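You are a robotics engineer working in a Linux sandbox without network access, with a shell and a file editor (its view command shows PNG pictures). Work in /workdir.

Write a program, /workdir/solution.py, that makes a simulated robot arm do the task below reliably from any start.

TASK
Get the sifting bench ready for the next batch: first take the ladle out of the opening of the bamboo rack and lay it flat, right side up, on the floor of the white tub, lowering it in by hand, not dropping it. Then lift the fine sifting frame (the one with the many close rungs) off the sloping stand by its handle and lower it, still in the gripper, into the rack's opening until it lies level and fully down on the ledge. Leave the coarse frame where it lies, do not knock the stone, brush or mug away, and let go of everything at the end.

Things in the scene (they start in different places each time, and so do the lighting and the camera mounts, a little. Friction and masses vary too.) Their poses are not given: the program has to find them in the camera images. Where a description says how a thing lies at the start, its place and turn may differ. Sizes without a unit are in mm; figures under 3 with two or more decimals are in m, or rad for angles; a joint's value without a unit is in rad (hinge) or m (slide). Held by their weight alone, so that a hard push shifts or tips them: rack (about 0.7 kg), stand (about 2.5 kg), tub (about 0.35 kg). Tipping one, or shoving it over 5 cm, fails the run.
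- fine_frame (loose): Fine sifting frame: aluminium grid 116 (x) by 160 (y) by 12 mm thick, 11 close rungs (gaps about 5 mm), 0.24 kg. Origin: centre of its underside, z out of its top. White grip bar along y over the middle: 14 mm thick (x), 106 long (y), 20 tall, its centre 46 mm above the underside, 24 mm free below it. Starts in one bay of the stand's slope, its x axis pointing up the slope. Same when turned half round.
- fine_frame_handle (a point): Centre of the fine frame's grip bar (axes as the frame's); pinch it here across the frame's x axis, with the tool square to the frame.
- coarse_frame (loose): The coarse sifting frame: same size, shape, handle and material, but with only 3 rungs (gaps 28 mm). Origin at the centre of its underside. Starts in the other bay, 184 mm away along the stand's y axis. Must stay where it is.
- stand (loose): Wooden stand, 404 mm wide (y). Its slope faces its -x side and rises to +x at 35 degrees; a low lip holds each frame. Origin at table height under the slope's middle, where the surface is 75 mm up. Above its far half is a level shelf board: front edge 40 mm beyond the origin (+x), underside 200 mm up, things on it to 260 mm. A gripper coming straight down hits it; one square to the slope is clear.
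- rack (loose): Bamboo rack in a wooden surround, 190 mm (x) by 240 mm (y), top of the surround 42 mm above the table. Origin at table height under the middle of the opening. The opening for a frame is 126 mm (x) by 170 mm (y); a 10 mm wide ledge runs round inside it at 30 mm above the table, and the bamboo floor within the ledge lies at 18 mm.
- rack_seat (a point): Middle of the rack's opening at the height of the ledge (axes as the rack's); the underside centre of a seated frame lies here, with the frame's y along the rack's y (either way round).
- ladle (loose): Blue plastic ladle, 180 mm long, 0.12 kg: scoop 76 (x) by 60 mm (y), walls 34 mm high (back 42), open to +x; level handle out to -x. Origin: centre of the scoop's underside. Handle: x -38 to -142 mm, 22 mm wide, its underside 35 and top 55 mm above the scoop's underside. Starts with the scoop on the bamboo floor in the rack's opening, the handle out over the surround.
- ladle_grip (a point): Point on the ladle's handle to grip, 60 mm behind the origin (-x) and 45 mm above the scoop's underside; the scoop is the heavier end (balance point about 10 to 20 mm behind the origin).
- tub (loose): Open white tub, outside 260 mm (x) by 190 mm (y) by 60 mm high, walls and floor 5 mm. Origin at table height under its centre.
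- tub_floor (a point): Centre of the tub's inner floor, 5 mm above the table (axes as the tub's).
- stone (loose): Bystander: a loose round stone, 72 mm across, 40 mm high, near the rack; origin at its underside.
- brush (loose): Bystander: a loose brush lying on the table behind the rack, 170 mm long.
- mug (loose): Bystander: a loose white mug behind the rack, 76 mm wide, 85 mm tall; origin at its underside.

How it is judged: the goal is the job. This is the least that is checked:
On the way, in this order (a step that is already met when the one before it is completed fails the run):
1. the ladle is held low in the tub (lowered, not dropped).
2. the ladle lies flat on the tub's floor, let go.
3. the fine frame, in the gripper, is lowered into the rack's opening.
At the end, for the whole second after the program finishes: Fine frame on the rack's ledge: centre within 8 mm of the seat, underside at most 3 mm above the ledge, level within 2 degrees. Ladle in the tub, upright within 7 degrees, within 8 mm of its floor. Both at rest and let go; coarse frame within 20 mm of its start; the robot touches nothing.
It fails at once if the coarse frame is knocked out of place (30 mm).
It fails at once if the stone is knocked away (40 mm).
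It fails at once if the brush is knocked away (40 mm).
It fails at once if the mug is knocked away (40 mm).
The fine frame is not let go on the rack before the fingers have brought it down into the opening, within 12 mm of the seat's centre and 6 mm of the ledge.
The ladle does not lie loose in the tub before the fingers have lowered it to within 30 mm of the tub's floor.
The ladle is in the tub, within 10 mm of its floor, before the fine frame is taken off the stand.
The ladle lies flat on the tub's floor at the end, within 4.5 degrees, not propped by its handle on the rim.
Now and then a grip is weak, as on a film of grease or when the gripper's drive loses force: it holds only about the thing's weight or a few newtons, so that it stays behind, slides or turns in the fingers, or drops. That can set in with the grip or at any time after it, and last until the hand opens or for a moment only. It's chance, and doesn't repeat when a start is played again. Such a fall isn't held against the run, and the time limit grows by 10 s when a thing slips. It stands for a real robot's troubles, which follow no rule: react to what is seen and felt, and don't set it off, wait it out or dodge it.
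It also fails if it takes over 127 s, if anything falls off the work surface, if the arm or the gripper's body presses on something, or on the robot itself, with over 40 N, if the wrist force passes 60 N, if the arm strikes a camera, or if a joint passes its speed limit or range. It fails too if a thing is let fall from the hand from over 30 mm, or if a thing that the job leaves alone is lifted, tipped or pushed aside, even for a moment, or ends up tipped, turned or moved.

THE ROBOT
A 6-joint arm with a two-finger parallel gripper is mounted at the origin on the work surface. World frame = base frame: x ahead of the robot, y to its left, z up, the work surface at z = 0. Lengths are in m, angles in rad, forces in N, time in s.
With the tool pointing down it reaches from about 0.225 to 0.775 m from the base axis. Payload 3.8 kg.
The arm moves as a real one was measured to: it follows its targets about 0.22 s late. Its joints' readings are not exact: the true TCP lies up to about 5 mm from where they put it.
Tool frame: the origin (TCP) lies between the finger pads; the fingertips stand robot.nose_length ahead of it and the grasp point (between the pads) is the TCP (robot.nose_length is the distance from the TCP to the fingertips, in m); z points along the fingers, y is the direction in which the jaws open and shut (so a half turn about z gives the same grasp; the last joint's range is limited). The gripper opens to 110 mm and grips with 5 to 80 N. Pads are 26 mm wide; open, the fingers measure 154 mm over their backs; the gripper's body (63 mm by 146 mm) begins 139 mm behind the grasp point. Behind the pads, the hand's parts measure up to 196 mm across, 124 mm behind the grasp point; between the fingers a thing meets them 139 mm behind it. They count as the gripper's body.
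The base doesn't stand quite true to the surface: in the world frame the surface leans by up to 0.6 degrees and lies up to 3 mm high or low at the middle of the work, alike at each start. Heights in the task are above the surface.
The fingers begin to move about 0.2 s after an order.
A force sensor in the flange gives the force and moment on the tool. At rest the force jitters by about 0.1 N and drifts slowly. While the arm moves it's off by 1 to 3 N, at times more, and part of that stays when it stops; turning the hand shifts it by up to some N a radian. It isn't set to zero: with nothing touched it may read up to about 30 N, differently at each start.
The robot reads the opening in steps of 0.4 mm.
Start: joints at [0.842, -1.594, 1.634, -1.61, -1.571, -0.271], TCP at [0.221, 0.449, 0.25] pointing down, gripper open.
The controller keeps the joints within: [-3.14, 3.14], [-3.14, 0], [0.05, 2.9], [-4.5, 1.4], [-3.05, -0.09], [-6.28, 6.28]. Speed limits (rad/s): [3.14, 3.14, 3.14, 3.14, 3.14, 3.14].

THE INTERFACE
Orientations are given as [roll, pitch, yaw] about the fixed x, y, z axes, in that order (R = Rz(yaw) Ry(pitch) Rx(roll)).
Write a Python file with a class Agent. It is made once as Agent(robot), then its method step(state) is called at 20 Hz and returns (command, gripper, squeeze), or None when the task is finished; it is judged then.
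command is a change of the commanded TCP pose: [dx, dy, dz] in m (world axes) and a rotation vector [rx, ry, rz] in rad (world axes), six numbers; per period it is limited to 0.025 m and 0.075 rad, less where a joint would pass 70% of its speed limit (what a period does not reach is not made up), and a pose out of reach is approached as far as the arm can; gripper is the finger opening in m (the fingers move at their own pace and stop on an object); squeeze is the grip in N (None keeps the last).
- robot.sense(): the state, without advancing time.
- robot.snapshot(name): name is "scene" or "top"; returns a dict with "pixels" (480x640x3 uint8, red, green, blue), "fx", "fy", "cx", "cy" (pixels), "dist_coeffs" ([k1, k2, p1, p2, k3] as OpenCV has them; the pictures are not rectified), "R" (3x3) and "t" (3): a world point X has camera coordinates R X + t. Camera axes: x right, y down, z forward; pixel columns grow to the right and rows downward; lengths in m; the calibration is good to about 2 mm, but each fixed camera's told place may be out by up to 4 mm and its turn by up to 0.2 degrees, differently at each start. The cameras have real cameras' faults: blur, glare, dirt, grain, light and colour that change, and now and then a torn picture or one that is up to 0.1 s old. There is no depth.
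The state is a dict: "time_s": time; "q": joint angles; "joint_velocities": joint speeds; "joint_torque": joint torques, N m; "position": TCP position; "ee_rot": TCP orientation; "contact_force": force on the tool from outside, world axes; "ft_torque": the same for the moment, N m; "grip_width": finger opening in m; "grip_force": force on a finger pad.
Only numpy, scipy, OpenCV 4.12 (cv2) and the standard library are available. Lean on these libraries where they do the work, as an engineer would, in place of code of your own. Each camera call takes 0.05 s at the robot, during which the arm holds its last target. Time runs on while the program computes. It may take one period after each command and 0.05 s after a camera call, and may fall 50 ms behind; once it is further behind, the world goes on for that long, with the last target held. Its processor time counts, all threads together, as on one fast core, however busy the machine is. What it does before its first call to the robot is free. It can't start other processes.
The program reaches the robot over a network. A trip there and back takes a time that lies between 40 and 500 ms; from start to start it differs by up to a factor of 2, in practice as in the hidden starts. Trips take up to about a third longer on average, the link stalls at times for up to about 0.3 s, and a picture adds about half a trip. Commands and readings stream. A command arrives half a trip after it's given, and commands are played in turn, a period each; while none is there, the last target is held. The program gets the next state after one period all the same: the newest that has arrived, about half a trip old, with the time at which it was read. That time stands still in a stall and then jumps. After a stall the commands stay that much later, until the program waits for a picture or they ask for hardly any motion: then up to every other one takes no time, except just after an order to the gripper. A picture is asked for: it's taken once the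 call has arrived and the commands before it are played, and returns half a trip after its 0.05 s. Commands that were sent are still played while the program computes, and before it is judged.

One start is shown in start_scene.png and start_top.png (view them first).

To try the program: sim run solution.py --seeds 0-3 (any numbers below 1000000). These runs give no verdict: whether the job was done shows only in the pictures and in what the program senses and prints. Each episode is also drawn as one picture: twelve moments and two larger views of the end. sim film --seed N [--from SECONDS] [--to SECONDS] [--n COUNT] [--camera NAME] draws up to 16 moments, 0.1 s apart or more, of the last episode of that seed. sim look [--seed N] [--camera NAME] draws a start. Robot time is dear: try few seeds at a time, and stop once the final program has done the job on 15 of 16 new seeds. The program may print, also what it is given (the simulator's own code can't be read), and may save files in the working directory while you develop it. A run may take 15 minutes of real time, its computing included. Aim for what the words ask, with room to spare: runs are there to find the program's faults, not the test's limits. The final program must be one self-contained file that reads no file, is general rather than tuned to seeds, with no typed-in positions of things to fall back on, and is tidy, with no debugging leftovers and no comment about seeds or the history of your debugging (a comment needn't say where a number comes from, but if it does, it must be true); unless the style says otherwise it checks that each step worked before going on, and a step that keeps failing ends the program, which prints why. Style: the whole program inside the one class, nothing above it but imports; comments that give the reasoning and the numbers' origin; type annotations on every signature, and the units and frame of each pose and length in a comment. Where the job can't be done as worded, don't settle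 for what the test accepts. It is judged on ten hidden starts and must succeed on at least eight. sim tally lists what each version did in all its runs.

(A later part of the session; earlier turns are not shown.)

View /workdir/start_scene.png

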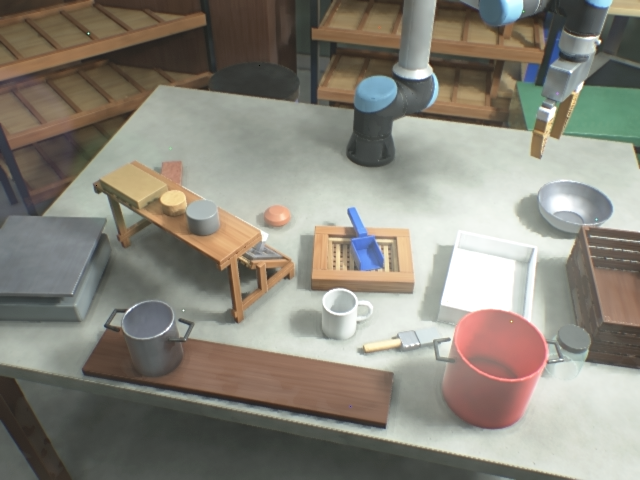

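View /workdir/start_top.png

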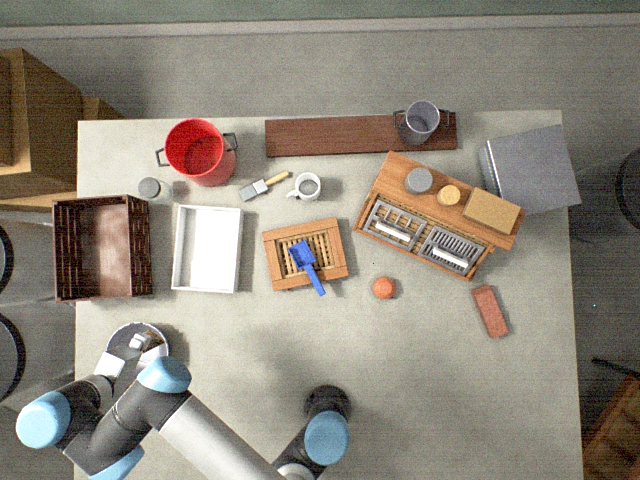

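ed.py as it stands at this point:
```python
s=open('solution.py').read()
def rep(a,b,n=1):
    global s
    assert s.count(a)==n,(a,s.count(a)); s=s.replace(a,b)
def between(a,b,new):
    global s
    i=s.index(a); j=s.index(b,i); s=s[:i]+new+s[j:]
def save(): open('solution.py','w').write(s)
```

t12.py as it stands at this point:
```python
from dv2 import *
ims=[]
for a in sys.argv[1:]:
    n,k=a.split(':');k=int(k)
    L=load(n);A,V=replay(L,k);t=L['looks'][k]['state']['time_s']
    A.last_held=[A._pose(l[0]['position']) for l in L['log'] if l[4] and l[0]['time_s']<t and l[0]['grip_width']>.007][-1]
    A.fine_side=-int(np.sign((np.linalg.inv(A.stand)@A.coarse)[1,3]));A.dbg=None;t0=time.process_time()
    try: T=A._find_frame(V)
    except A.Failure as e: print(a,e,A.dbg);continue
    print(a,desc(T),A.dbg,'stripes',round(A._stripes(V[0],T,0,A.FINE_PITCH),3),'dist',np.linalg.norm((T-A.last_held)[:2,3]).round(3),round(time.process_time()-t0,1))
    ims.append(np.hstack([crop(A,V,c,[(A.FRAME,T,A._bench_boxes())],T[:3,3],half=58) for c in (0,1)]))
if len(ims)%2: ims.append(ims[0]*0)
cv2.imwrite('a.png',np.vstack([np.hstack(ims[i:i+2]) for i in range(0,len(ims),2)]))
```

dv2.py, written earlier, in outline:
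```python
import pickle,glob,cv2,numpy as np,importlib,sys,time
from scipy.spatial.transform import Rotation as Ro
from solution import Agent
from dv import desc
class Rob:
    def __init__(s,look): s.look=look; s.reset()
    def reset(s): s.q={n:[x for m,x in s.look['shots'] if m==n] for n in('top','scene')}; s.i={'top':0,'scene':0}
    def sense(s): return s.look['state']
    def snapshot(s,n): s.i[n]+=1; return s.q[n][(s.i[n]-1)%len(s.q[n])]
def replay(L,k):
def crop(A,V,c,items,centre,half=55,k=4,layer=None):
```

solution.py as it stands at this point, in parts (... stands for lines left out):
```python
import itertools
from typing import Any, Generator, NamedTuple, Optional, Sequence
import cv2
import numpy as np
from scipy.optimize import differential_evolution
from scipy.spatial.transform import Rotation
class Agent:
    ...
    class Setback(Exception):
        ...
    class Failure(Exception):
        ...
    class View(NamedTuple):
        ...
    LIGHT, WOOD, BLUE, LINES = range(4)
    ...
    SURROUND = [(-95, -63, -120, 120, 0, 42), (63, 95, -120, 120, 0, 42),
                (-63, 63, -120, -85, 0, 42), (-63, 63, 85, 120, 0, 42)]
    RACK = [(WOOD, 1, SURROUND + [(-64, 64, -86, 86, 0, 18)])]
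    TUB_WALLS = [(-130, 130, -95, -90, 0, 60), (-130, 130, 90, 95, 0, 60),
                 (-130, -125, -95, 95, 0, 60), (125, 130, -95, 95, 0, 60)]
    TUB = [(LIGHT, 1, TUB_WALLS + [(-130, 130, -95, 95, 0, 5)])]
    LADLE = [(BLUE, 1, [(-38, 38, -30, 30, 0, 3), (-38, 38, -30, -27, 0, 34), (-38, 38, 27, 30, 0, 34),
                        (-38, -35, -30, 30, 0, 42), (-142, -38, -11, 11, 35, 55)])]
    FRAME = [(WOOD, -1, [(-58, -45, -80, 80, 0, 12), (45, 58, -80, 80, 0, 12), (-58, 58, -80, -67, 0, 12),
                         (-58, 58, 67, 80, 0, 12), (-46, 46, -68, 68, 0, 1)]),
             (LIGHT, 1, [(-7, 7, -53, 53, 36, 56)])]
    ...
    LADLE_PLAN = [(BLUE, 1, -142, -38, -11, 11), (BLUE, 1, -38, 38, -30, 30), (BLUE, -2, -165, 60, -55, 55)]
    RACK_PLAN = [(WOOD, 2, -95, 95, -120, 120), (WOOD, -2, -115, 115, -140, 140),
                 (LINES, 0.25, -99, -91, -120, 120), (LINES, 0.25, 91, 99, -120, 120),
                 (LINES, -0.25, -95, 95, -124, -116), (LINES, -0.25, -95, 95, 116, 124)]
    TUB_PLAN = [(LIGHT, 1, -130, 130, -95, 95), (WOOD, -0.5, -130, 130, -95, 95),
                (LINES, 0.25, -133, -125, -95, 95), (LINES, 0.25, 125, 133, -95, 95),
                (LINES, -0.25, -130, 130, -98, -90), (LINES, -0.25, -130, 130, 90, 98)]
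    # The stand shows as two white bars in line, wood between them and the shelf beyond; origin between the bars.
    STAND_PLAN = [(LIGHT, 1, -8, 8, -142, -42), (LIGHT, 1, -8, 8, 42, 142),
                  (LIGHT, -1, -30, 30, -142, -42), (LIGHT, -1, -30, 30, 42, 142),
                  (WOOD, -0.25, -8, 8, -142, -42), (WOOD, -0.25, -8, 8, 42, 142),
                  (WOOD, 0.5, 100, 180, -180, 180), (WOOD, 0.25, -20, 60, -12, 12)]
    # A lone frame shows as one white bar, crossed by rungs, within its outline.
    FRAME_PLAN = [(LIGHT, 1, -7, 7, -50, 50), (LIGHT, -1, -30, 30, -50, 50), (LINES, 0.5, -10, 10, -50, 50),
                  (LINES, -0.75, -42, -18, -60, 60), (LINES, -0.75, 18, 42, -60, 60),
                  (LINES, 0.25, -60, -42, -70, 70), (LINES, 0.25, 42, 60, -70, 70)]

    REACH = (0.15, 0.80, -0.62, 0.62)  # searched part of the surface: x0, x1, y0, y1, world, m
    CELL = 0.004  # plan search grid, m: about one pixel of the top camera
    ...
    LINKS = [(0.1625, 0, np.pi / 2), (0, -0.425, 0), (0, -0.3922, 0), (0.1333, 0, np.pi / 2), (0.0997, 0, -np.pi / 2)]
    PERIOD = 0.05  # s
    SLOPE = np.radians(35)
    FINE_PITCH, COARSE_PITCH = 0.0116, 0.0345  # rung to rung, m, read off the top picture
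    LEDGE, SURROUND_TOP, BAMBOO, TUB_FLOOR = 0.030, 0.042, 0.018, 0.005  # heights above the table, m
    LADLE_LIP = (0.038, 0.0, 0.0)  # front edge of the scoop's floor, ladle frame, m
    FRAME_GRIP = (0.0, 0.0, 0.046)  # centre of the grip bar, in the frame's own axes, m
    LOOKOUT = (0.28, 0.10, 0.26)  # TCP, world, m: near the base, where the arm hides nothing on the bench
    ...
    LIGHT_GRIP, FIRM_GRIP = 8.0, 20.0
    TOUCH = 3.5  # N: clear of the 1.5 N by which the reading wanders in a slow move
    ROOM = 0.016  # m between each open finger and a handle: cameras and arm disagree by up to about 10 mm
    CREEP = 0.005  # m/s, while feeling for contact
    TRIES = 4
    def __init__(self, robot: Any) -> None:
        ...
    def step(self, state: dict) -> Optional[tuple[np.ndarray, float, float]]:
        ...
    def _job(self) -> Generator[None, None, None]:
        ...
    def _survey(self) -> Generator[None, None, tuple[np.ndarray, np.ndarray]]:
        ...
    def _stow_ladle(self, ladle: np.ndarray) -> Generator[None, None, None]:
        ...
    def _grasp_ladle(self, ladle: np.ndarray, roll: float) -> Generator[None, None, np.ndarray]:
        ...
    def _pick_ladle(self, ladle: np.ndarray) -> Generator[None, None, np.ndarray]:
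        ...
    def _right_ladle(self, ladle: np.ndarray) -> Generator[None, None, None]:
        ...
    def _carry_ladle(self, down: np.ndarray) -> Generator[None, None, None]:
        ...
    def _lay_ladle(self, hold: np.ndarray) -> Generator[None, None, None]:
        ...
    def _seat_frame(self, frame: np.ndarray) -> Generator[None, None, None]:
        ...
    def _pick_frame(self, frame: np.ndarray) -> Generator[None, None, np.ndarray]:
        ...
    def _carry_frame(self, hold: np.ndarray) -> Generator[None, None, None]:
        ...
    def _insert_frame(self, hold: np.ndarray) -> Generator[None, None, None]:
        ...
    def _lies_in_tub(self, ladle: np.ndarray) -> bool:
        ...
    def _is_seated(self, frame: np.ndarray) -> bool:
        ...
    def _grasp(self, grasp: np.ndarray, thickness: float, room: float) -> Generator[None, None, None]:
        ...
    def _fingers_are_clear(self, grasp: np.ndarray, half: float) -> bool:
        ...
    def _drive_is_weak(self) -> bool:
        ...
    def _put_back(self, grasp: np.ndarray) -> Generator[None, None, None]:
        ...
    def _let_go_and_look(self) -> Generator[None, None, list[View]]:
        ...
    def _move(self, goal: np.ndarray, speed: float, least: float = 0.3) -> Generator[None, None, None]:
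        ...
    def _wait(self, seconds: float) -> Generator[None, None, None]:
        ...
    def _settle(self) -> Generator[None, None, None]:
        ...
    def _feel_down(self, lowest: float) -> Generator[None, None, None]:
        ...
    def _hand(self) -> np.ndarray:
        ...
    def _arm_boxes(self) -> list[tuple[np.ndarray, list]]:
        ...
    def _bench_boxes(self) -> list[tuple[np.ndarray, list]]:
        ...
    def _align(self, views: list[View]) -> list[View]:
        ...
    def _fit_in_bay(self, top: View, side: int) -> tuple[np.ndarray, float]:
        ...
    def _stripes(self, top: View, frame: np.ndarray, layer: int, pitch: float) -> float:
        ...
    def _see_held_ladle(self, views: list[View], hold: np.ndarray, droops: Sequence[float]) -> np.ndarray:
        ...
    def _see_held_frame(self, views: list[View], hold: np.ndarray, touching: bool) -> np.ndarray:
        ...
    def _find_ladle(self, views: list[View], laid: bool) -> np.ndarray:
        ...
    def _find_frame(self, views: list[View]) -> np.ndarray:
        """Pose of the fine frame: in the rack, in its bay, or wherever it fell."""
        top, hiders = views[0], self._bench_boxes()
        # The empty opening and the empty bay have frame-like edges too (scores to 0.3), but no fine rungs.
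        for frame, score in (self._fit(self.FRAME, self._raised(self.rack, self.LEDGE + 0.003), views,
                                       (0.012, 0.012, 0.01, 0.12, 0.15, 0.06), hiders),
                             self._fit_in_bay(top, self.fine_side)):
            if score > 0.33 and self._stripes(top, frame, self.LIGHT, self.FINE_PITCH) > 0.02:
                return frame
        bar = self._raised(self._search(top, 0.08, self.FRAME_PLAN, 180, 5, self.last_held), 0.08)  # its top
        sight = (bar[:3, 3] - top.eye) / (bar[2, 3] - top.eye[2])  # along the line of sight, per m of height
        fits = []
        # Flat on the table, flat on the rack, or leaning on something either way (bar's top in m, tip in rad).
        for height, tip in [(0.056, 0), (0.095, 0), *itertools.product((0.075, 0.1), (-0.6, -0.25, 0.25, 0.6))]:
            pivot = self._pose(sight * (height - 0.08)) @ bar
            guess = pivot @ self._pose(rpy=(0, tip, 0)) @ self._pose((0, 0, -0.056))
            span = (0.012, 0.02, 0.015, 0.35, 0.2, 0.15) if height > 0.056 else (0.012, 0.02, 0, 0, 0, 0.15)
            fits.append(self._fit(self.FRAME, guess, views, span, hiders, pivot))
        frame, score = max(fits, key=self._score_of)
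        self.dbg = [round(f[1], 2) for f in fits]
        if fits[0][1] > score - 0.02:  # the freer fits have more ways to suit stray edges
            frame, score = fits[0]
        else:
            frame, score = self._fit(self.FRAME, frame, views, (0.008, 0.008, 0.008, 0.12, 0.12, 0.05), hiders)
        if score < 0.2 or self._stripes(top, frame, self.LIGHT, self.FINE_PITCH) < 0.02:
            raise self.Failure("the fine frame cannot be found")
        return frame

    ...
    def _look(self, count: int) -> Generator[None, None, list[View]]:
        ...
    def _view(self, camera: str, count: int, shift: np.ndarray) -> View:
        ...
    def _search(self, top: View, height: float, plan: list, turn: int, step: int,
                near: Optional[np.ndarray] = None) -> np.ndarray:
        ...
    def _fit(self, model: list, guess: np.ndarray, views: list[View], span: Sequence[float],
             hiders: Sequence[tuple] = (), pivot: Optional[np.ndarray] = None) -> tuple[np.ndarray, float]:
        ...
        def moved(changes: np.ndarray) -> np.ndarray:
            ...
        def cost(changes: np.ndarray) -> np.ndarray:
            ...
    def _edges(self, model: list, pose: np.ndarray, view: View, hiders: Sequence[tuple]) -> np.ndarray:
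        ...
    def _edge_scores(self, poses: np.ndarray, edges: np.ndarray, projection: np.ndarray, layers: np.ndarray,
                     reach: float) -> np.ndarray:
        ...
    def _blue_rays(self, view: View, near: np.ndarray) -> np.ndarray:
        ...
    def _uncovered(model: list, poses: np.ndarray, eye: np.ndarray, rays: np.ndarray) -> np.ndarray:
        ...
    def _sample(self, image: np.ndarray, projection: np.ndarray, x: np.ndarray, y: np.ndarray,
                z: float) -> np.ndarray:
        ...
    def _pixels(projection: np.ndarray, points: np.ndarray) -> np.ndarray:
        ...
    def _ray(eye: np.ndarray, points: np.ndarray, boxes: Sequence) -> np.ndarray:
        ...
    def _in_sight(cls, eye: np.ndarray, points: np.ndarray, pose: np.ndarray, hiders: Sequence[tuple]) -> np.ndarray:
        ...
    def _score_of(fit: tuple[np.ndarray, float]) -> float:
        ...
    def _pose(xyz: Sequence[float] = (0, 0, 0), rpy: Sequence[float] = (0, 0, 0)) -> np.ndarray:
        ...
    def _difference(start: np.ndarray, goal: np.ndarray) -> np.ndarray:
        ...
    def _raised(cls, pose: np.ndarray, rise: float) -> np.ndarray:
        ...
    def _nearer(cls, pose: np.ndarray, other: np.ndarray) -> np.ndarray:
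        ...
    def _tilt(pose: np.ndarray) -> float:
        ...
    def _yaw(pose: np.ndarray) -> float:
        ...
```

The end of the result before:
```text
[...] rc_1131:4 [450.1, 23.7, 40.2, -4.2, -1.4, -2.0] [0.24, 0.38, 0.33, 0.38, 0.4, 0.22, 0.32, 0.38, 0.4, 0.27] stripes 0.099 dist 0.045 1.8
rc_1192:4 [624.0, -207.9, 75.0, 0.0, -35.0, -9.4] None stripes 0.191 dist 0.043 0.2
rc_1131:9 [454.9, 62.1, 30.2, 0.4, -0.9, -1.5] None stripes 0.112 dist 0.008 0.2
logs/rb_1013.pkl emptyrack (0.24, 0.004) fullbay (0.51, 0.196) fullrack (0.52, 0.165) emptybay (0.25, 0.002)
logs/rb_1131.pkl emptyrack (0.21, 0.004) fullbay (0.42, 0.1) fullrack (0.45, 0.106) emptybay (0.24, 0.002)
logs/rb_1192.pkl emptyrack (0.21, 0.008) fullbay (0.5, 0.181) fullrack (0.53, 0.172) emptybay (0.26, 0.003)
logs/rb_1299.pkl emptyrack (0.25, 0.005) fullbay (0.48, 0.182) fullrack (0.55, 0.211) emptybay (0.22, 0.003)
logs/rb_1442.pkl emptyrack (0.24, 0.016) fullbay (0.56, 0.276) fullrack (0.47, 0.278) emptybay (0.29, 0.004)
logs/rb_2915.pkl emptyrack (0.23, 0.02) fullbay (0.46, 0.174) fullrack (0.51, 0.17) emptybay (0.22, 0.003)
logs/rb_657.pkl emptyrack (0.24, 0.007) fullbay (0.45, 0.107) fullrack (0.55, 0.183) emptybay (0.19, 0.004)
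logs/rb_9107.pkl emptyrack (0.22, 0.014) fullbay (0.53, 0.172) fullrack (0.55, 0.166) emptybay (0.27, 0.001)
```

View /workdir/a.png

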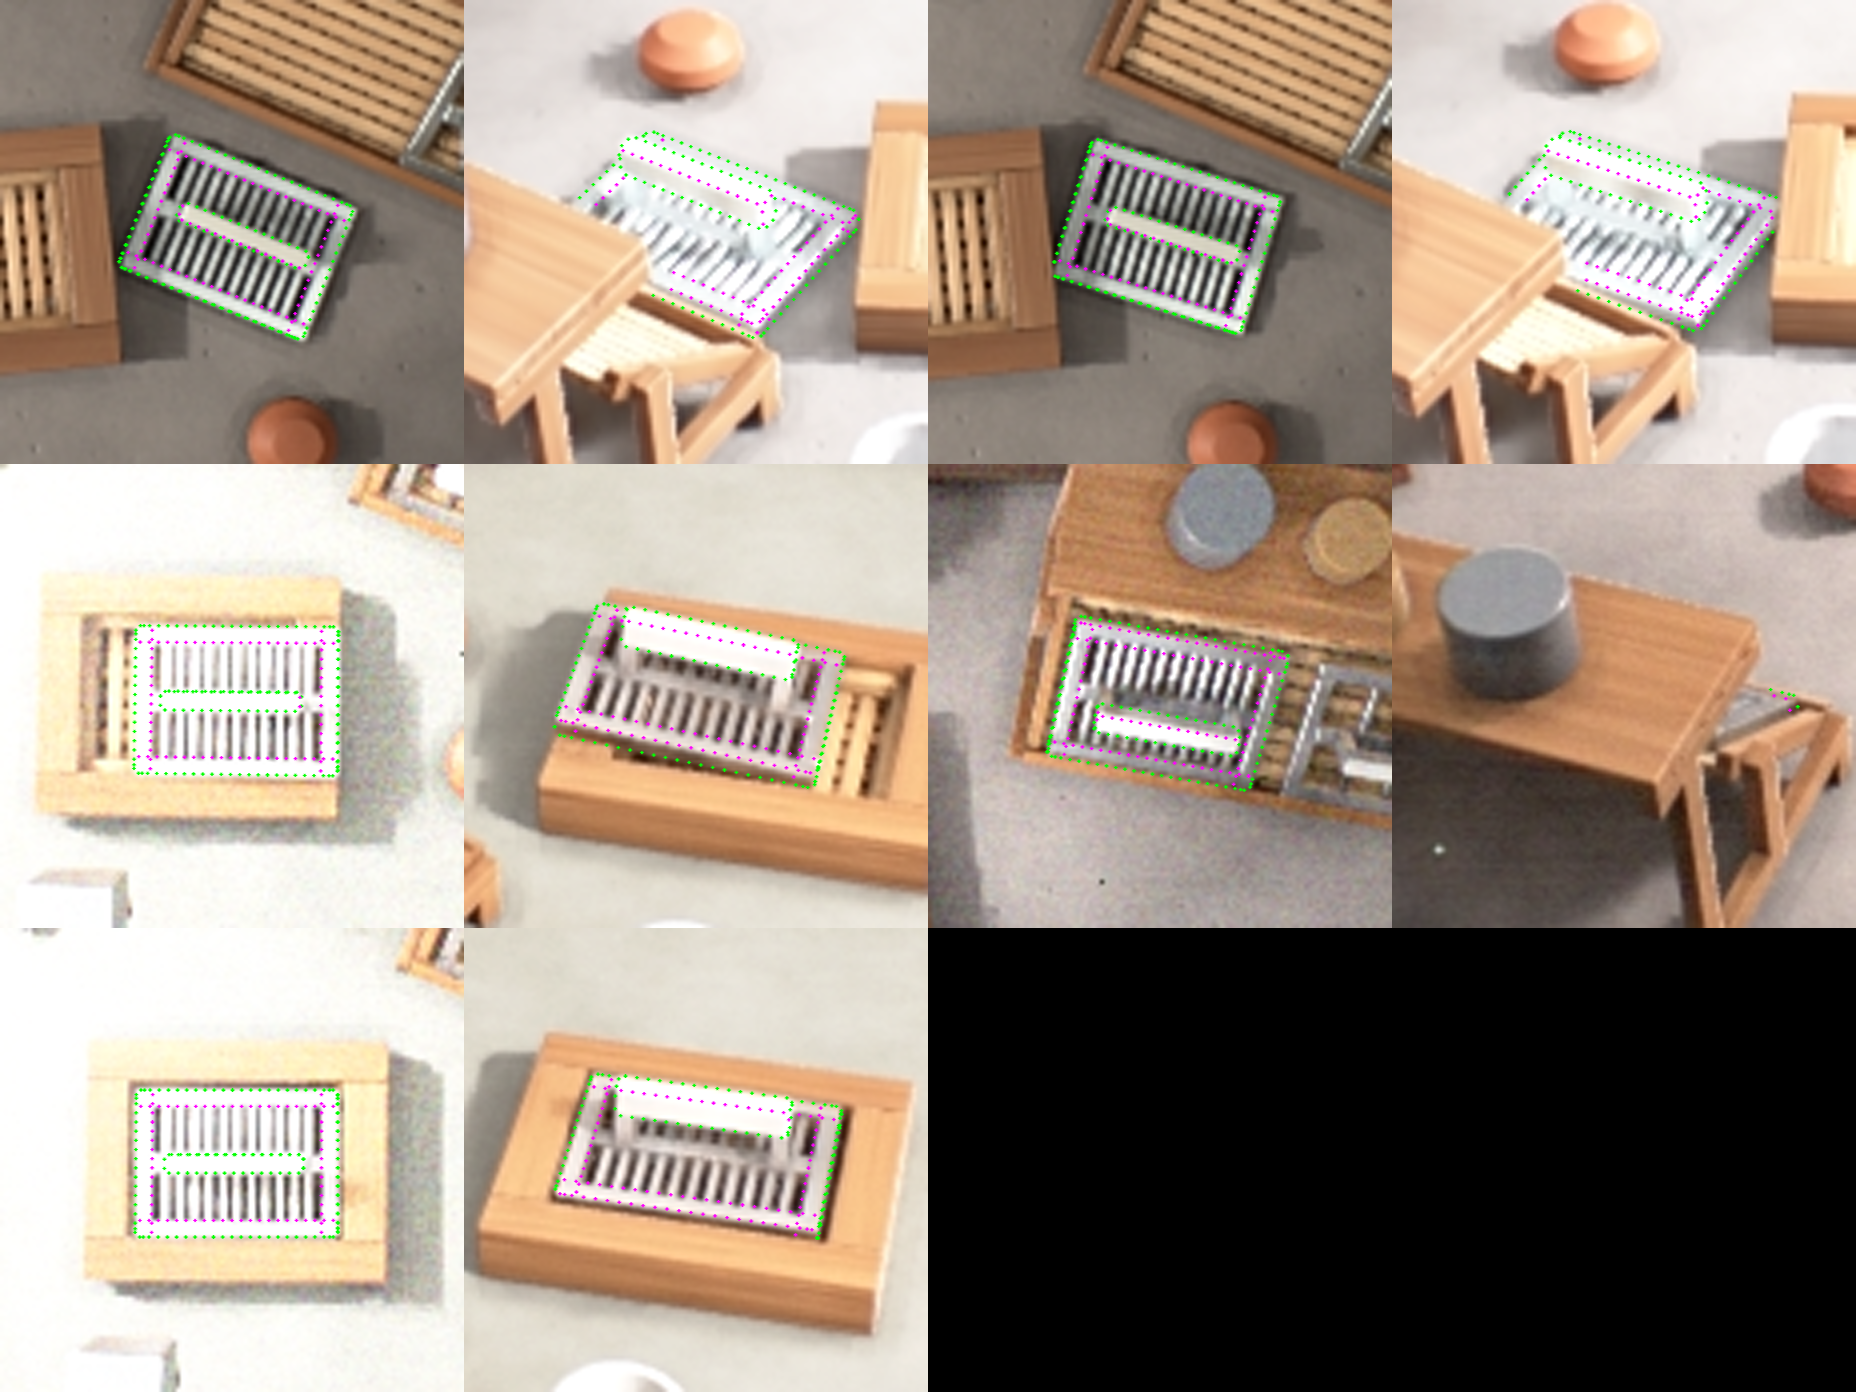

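```bash
cd /workdir; python3 - <<'E'
from ed import *
between("    # A lone frame shows","    REACH =",'''    # A lone frame shows as a white bar and rungs across it, with no wood; origin on the bar. Leaning up
    # towards +x, it shows its rungs on that side only.
    FRAME_PLAN = [(LIGHT, 1, -7, 7, -50, 50), (LIGHT, -1, -30, 30, -50, 50), (LINES, 0.5, -10, 10, -50, 50),
                  (LINES, -0.75, -42, -18, -60, 60), (LINES, -0.75, 18, 42, -60, 60), (WOOD, -1, -55, 55, -75, 75)]
    LEANING_PLAN = [(LIGHT, 1, -9, 9, -50, 50), (LIGHT, -1, -25, 30, -50, 50), (LINES, 0.5, -12, 12, -50, 50),
                    (LINES, -1.5, 35, 62, -60, 60), (WOOD, -1, -15, 72, -75, 75)]

''')
between("        bar = self._raised(self._search(top, 0.08","        frame, score = max(fits, key=self._score_of)\n        self.dbg",'''        fits = []
        # Starts are (height of the bar's top in m, tip in rad): flat on the table first, then on or against something.
        for plan, turn, starts in ((self.FRAME_PLAN, 180, [(0.056, 0), *itertools.product((0.075, 0.1), (-0.2, 0.2))]),
                                   (self.LEANING_PLAN, 360, itertools.product((0.075, 0.1), (-0.45, -0.7)))):
            bar = self._raised(self._search(top, 0.08, plan, turn, 6, self.last_held), 0.08)
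            sight = (bar[:3, 3] - top.eye) / (bar[2, 3] - top.eye[2])  # line of sight, world, per m of height
            for height, tip in starts:
                pivot = self._pose(sight * (height - 0.08)) @ bar
                guess = pivot @ self._pose(rpy=(0, tip, 0)) @ self._pose((0, 0, -0.056))
                span = (0.012, 0.02, 0.015, 0.35, 0.2, 0.15) if tip else (0.012, 0.02, 0, 0, 0, 0.15)
                fits.append(self._fit(self.FRAME, guess, views, span, hiders, pivot))
''')
rep("fits[0][1] > score - 0.02","fits[0][1] > score - 0.03")
save()
E
export OMP_NUM_THREADS=1 OPENBLAS_NUM_THREADS=1; python3 t12.py rc_9107:4 rc_1442:4 rc_1442:5 rc_1131:4
```

View /workdir/a.png

```text
rc_9107:4 [489.2, -164.7, 37.2, -0.0, -38.5, -22.9] [0.2, 0.37, 0.27, 0.37, 0.26, 0.42, 0.42, 0.42, 0.42] stripes 0.145 dist 0.087 2.0
rc_1442:4 [490.0, -162.3, 0.0, 0.0, 0.0, -21.0] [0.35, 0.36, 0.33, 0.3, 0.3, 0.22, 0.15, 0.23, 0.16] stripes 0.257 dist 0.126 1.9
rc_1442:5 [477.3, -231.1, 9.0, -10.0, 14.1, 70.5] [0.15, 0.17, 0.22, 0.16, 0.19, 0.18, 0.17, 0.2, 0.2] stripes 0.046 dist 0.093 2.1
rc_1131:4 [450.2, 23.7, 39.9, -4.4, -1.6, -2.0] [0.24, 0.37, 0.38, 0.38, 0.37, 0.14, 0.14, 0.14, 0.13] stripes 0.099 dist 0.045 2.1
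```

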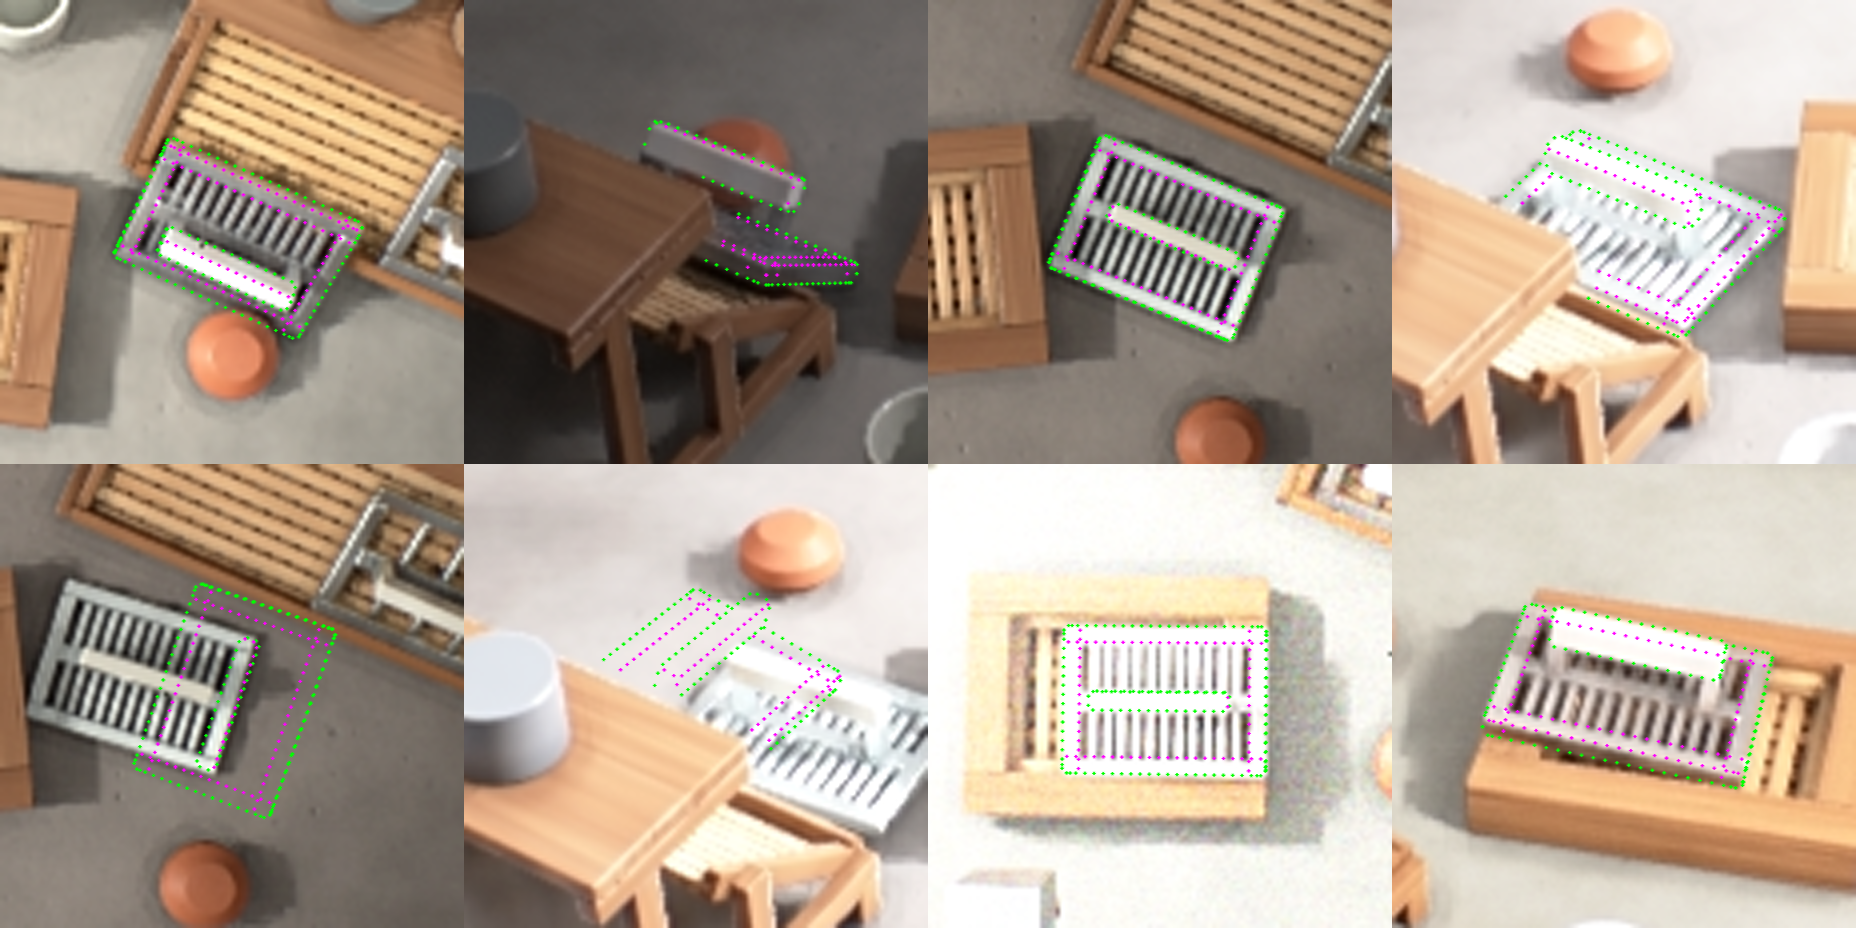

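```bash
cd /workdir; python3 - <<'E'
from ed import *
between("    # A lone frame shows","    REACH =",'''    # A lone frame shows as a white bar and rungs across it within an outline, with no wood; origin on the bar.
    # Leaning up towards +x, it shows its rungs on that side only.
    FRAME_PLAN = [(LIGHT, 1, -7, 7, -50, 50), (LIGHT, -1, -30, 30, -50, 50), (WOOD, -1, -55, 55, -75, 75),
                  (LINES, 0.5, -10, 10, -50, 50), (LINES, -0.5, -42, -18, -60, 60), (LINES, -0.5, 18, 42, -60, 60),
                  (LINES, 0.5, -60, -42, -70, 70), (LINES, 0.5, 42, 60, -70, 70)]
    LEANING_PLAN = [(LIGHT, 1, -9, 9, -50, 50), (LIGHT, -1, -25, 30, -50, 50), (WOOD, -1, -15, 72, -75, 75),
                    (LINES, 0.5, -12, 12, -50, 50), (LINES, -1, 35, 62, -60, 60), (LINES, 0.5, 66, 82, -70, 70)]

''')
rep("if score < 0.2 or self._stripes","if score < 0.27 or self._stripes")
save()
E
export OMP_NUM_THREADS=1 OPENBLAS_NUM_THREADS=1; python3 t12.py rc_9107:4 rc_1442:4 rc_1442:5 rc_1131:4
cat > t14.py <<'E'
from dv2 import *
for f in sorted(glob.glob('logs/rb_*')):
    L=load(f[5:-4]);o=[]
    A,V=replay(L,-1);T=A._search(V[0],.08,A.FRAME_PLAN,180,6,A._pose((0,-.1,0))@A.rack);o.append(desc(np.linalg.inv(A.rack)@T))
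    A,V=replay(L,3);side=-int(np.sign((np.linalg.inv(A.stand)@A.coarse)[1,3]));b=A.stand@A._pose((-.032,side*.092,0))
    T=A._search(V[0],.12,A.LEANING_PLAN,360,6,b@A._pose((-.1,0,0)));o.append(desc(np.linalg.inv(b)@T));print(f,o)
E
python3 t14.py
```

```text
rc_9107:4 [489.2, -164.8, 37.5, -0.3, -38.6, -22.7] [0.14, 0.14, 0.15, 0.13, 0.13, 0.42, 0.42, 0.42, 0.42] stripes 0.144 dist 0.087 2.2
rc_1442:4 [490.4, -161.4, 0.0, 0.0, 0.0, -20.9] [0.35, 0.33, 0.32, 0.29, 0.29, 0.22, 0.15, 0.23, 0.16] stripes 0.252 dist 0.125 2.1
rc_1442:5 [494.3, -152.4, 0.0, 0.0, 0.0, -16.2] [0.35, 0.37, 0.36, 0.31, 0.3, 0.18, 0.17, 0.2, 0.2] stripes 0.239 dist 0.013 2.0
rc_1131:4 [450.2, 23.7, 40.1, -4.3, -1.6, -2.0] [0.27, 0.36, 0.4, 0.4, 0.4, 0.36, 0.31, 0.36, 0.29] stripes 0.099 dist 0.045 2.1
logs/rb_1013.pkl [[1.7, -2.0, 0.0, 0.0, 0.0, -2.6], [0.4, -2.1, 0.0, 0.0, 0.0, 2.0]]
logs/rb_1131.pkl [[0.8, -4.7, 0.0, 0.0, 0.0, 2.8], [-2.4, -1.0, 0.0, 0.0, 0.0, 0.0]]
logs/rb_1192.pkl [[-0.4, -0.7, 0.0, 0.0, 0.0, 1.8], [3.0, 1.3, 0.0, 0.0, 0.0, -4.0]]
logs/rb_1299.pkl [[3.0, 0.2, 0.0, 0.0, 0.0, -2.4], [-1.7, -3.4, 0.0, 0.0, 0.0, -4.0]]
logs/rb_1442.pkl [[0.8, 3.2, 0.0, 0.0, 0.0, -0.7], [-1.7, -9.6, 0.0, 0.0, 0.0, 0.0]]
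logs/rb_2915.pkl [[2.0, 0.9, 0.0, 0.0, 0.0, -0.5], [0.6, -2.8, 0.0, 0.0, 0.0, -2.0]]
logs/rb_657.pkl [[2.1, 0.0, 0.0, 0.0, 0.0, -1.2], [0.3, -1.7, 0.0, 0.0, 0.0, 4.0]]
logs/rb_9107.pkl [[-0.2, -3.1, 0.0, 0.0, 0.0, -0.3], [-4.9, -2.2, 0.0, 0.0, 0.0, 0.0]]
```

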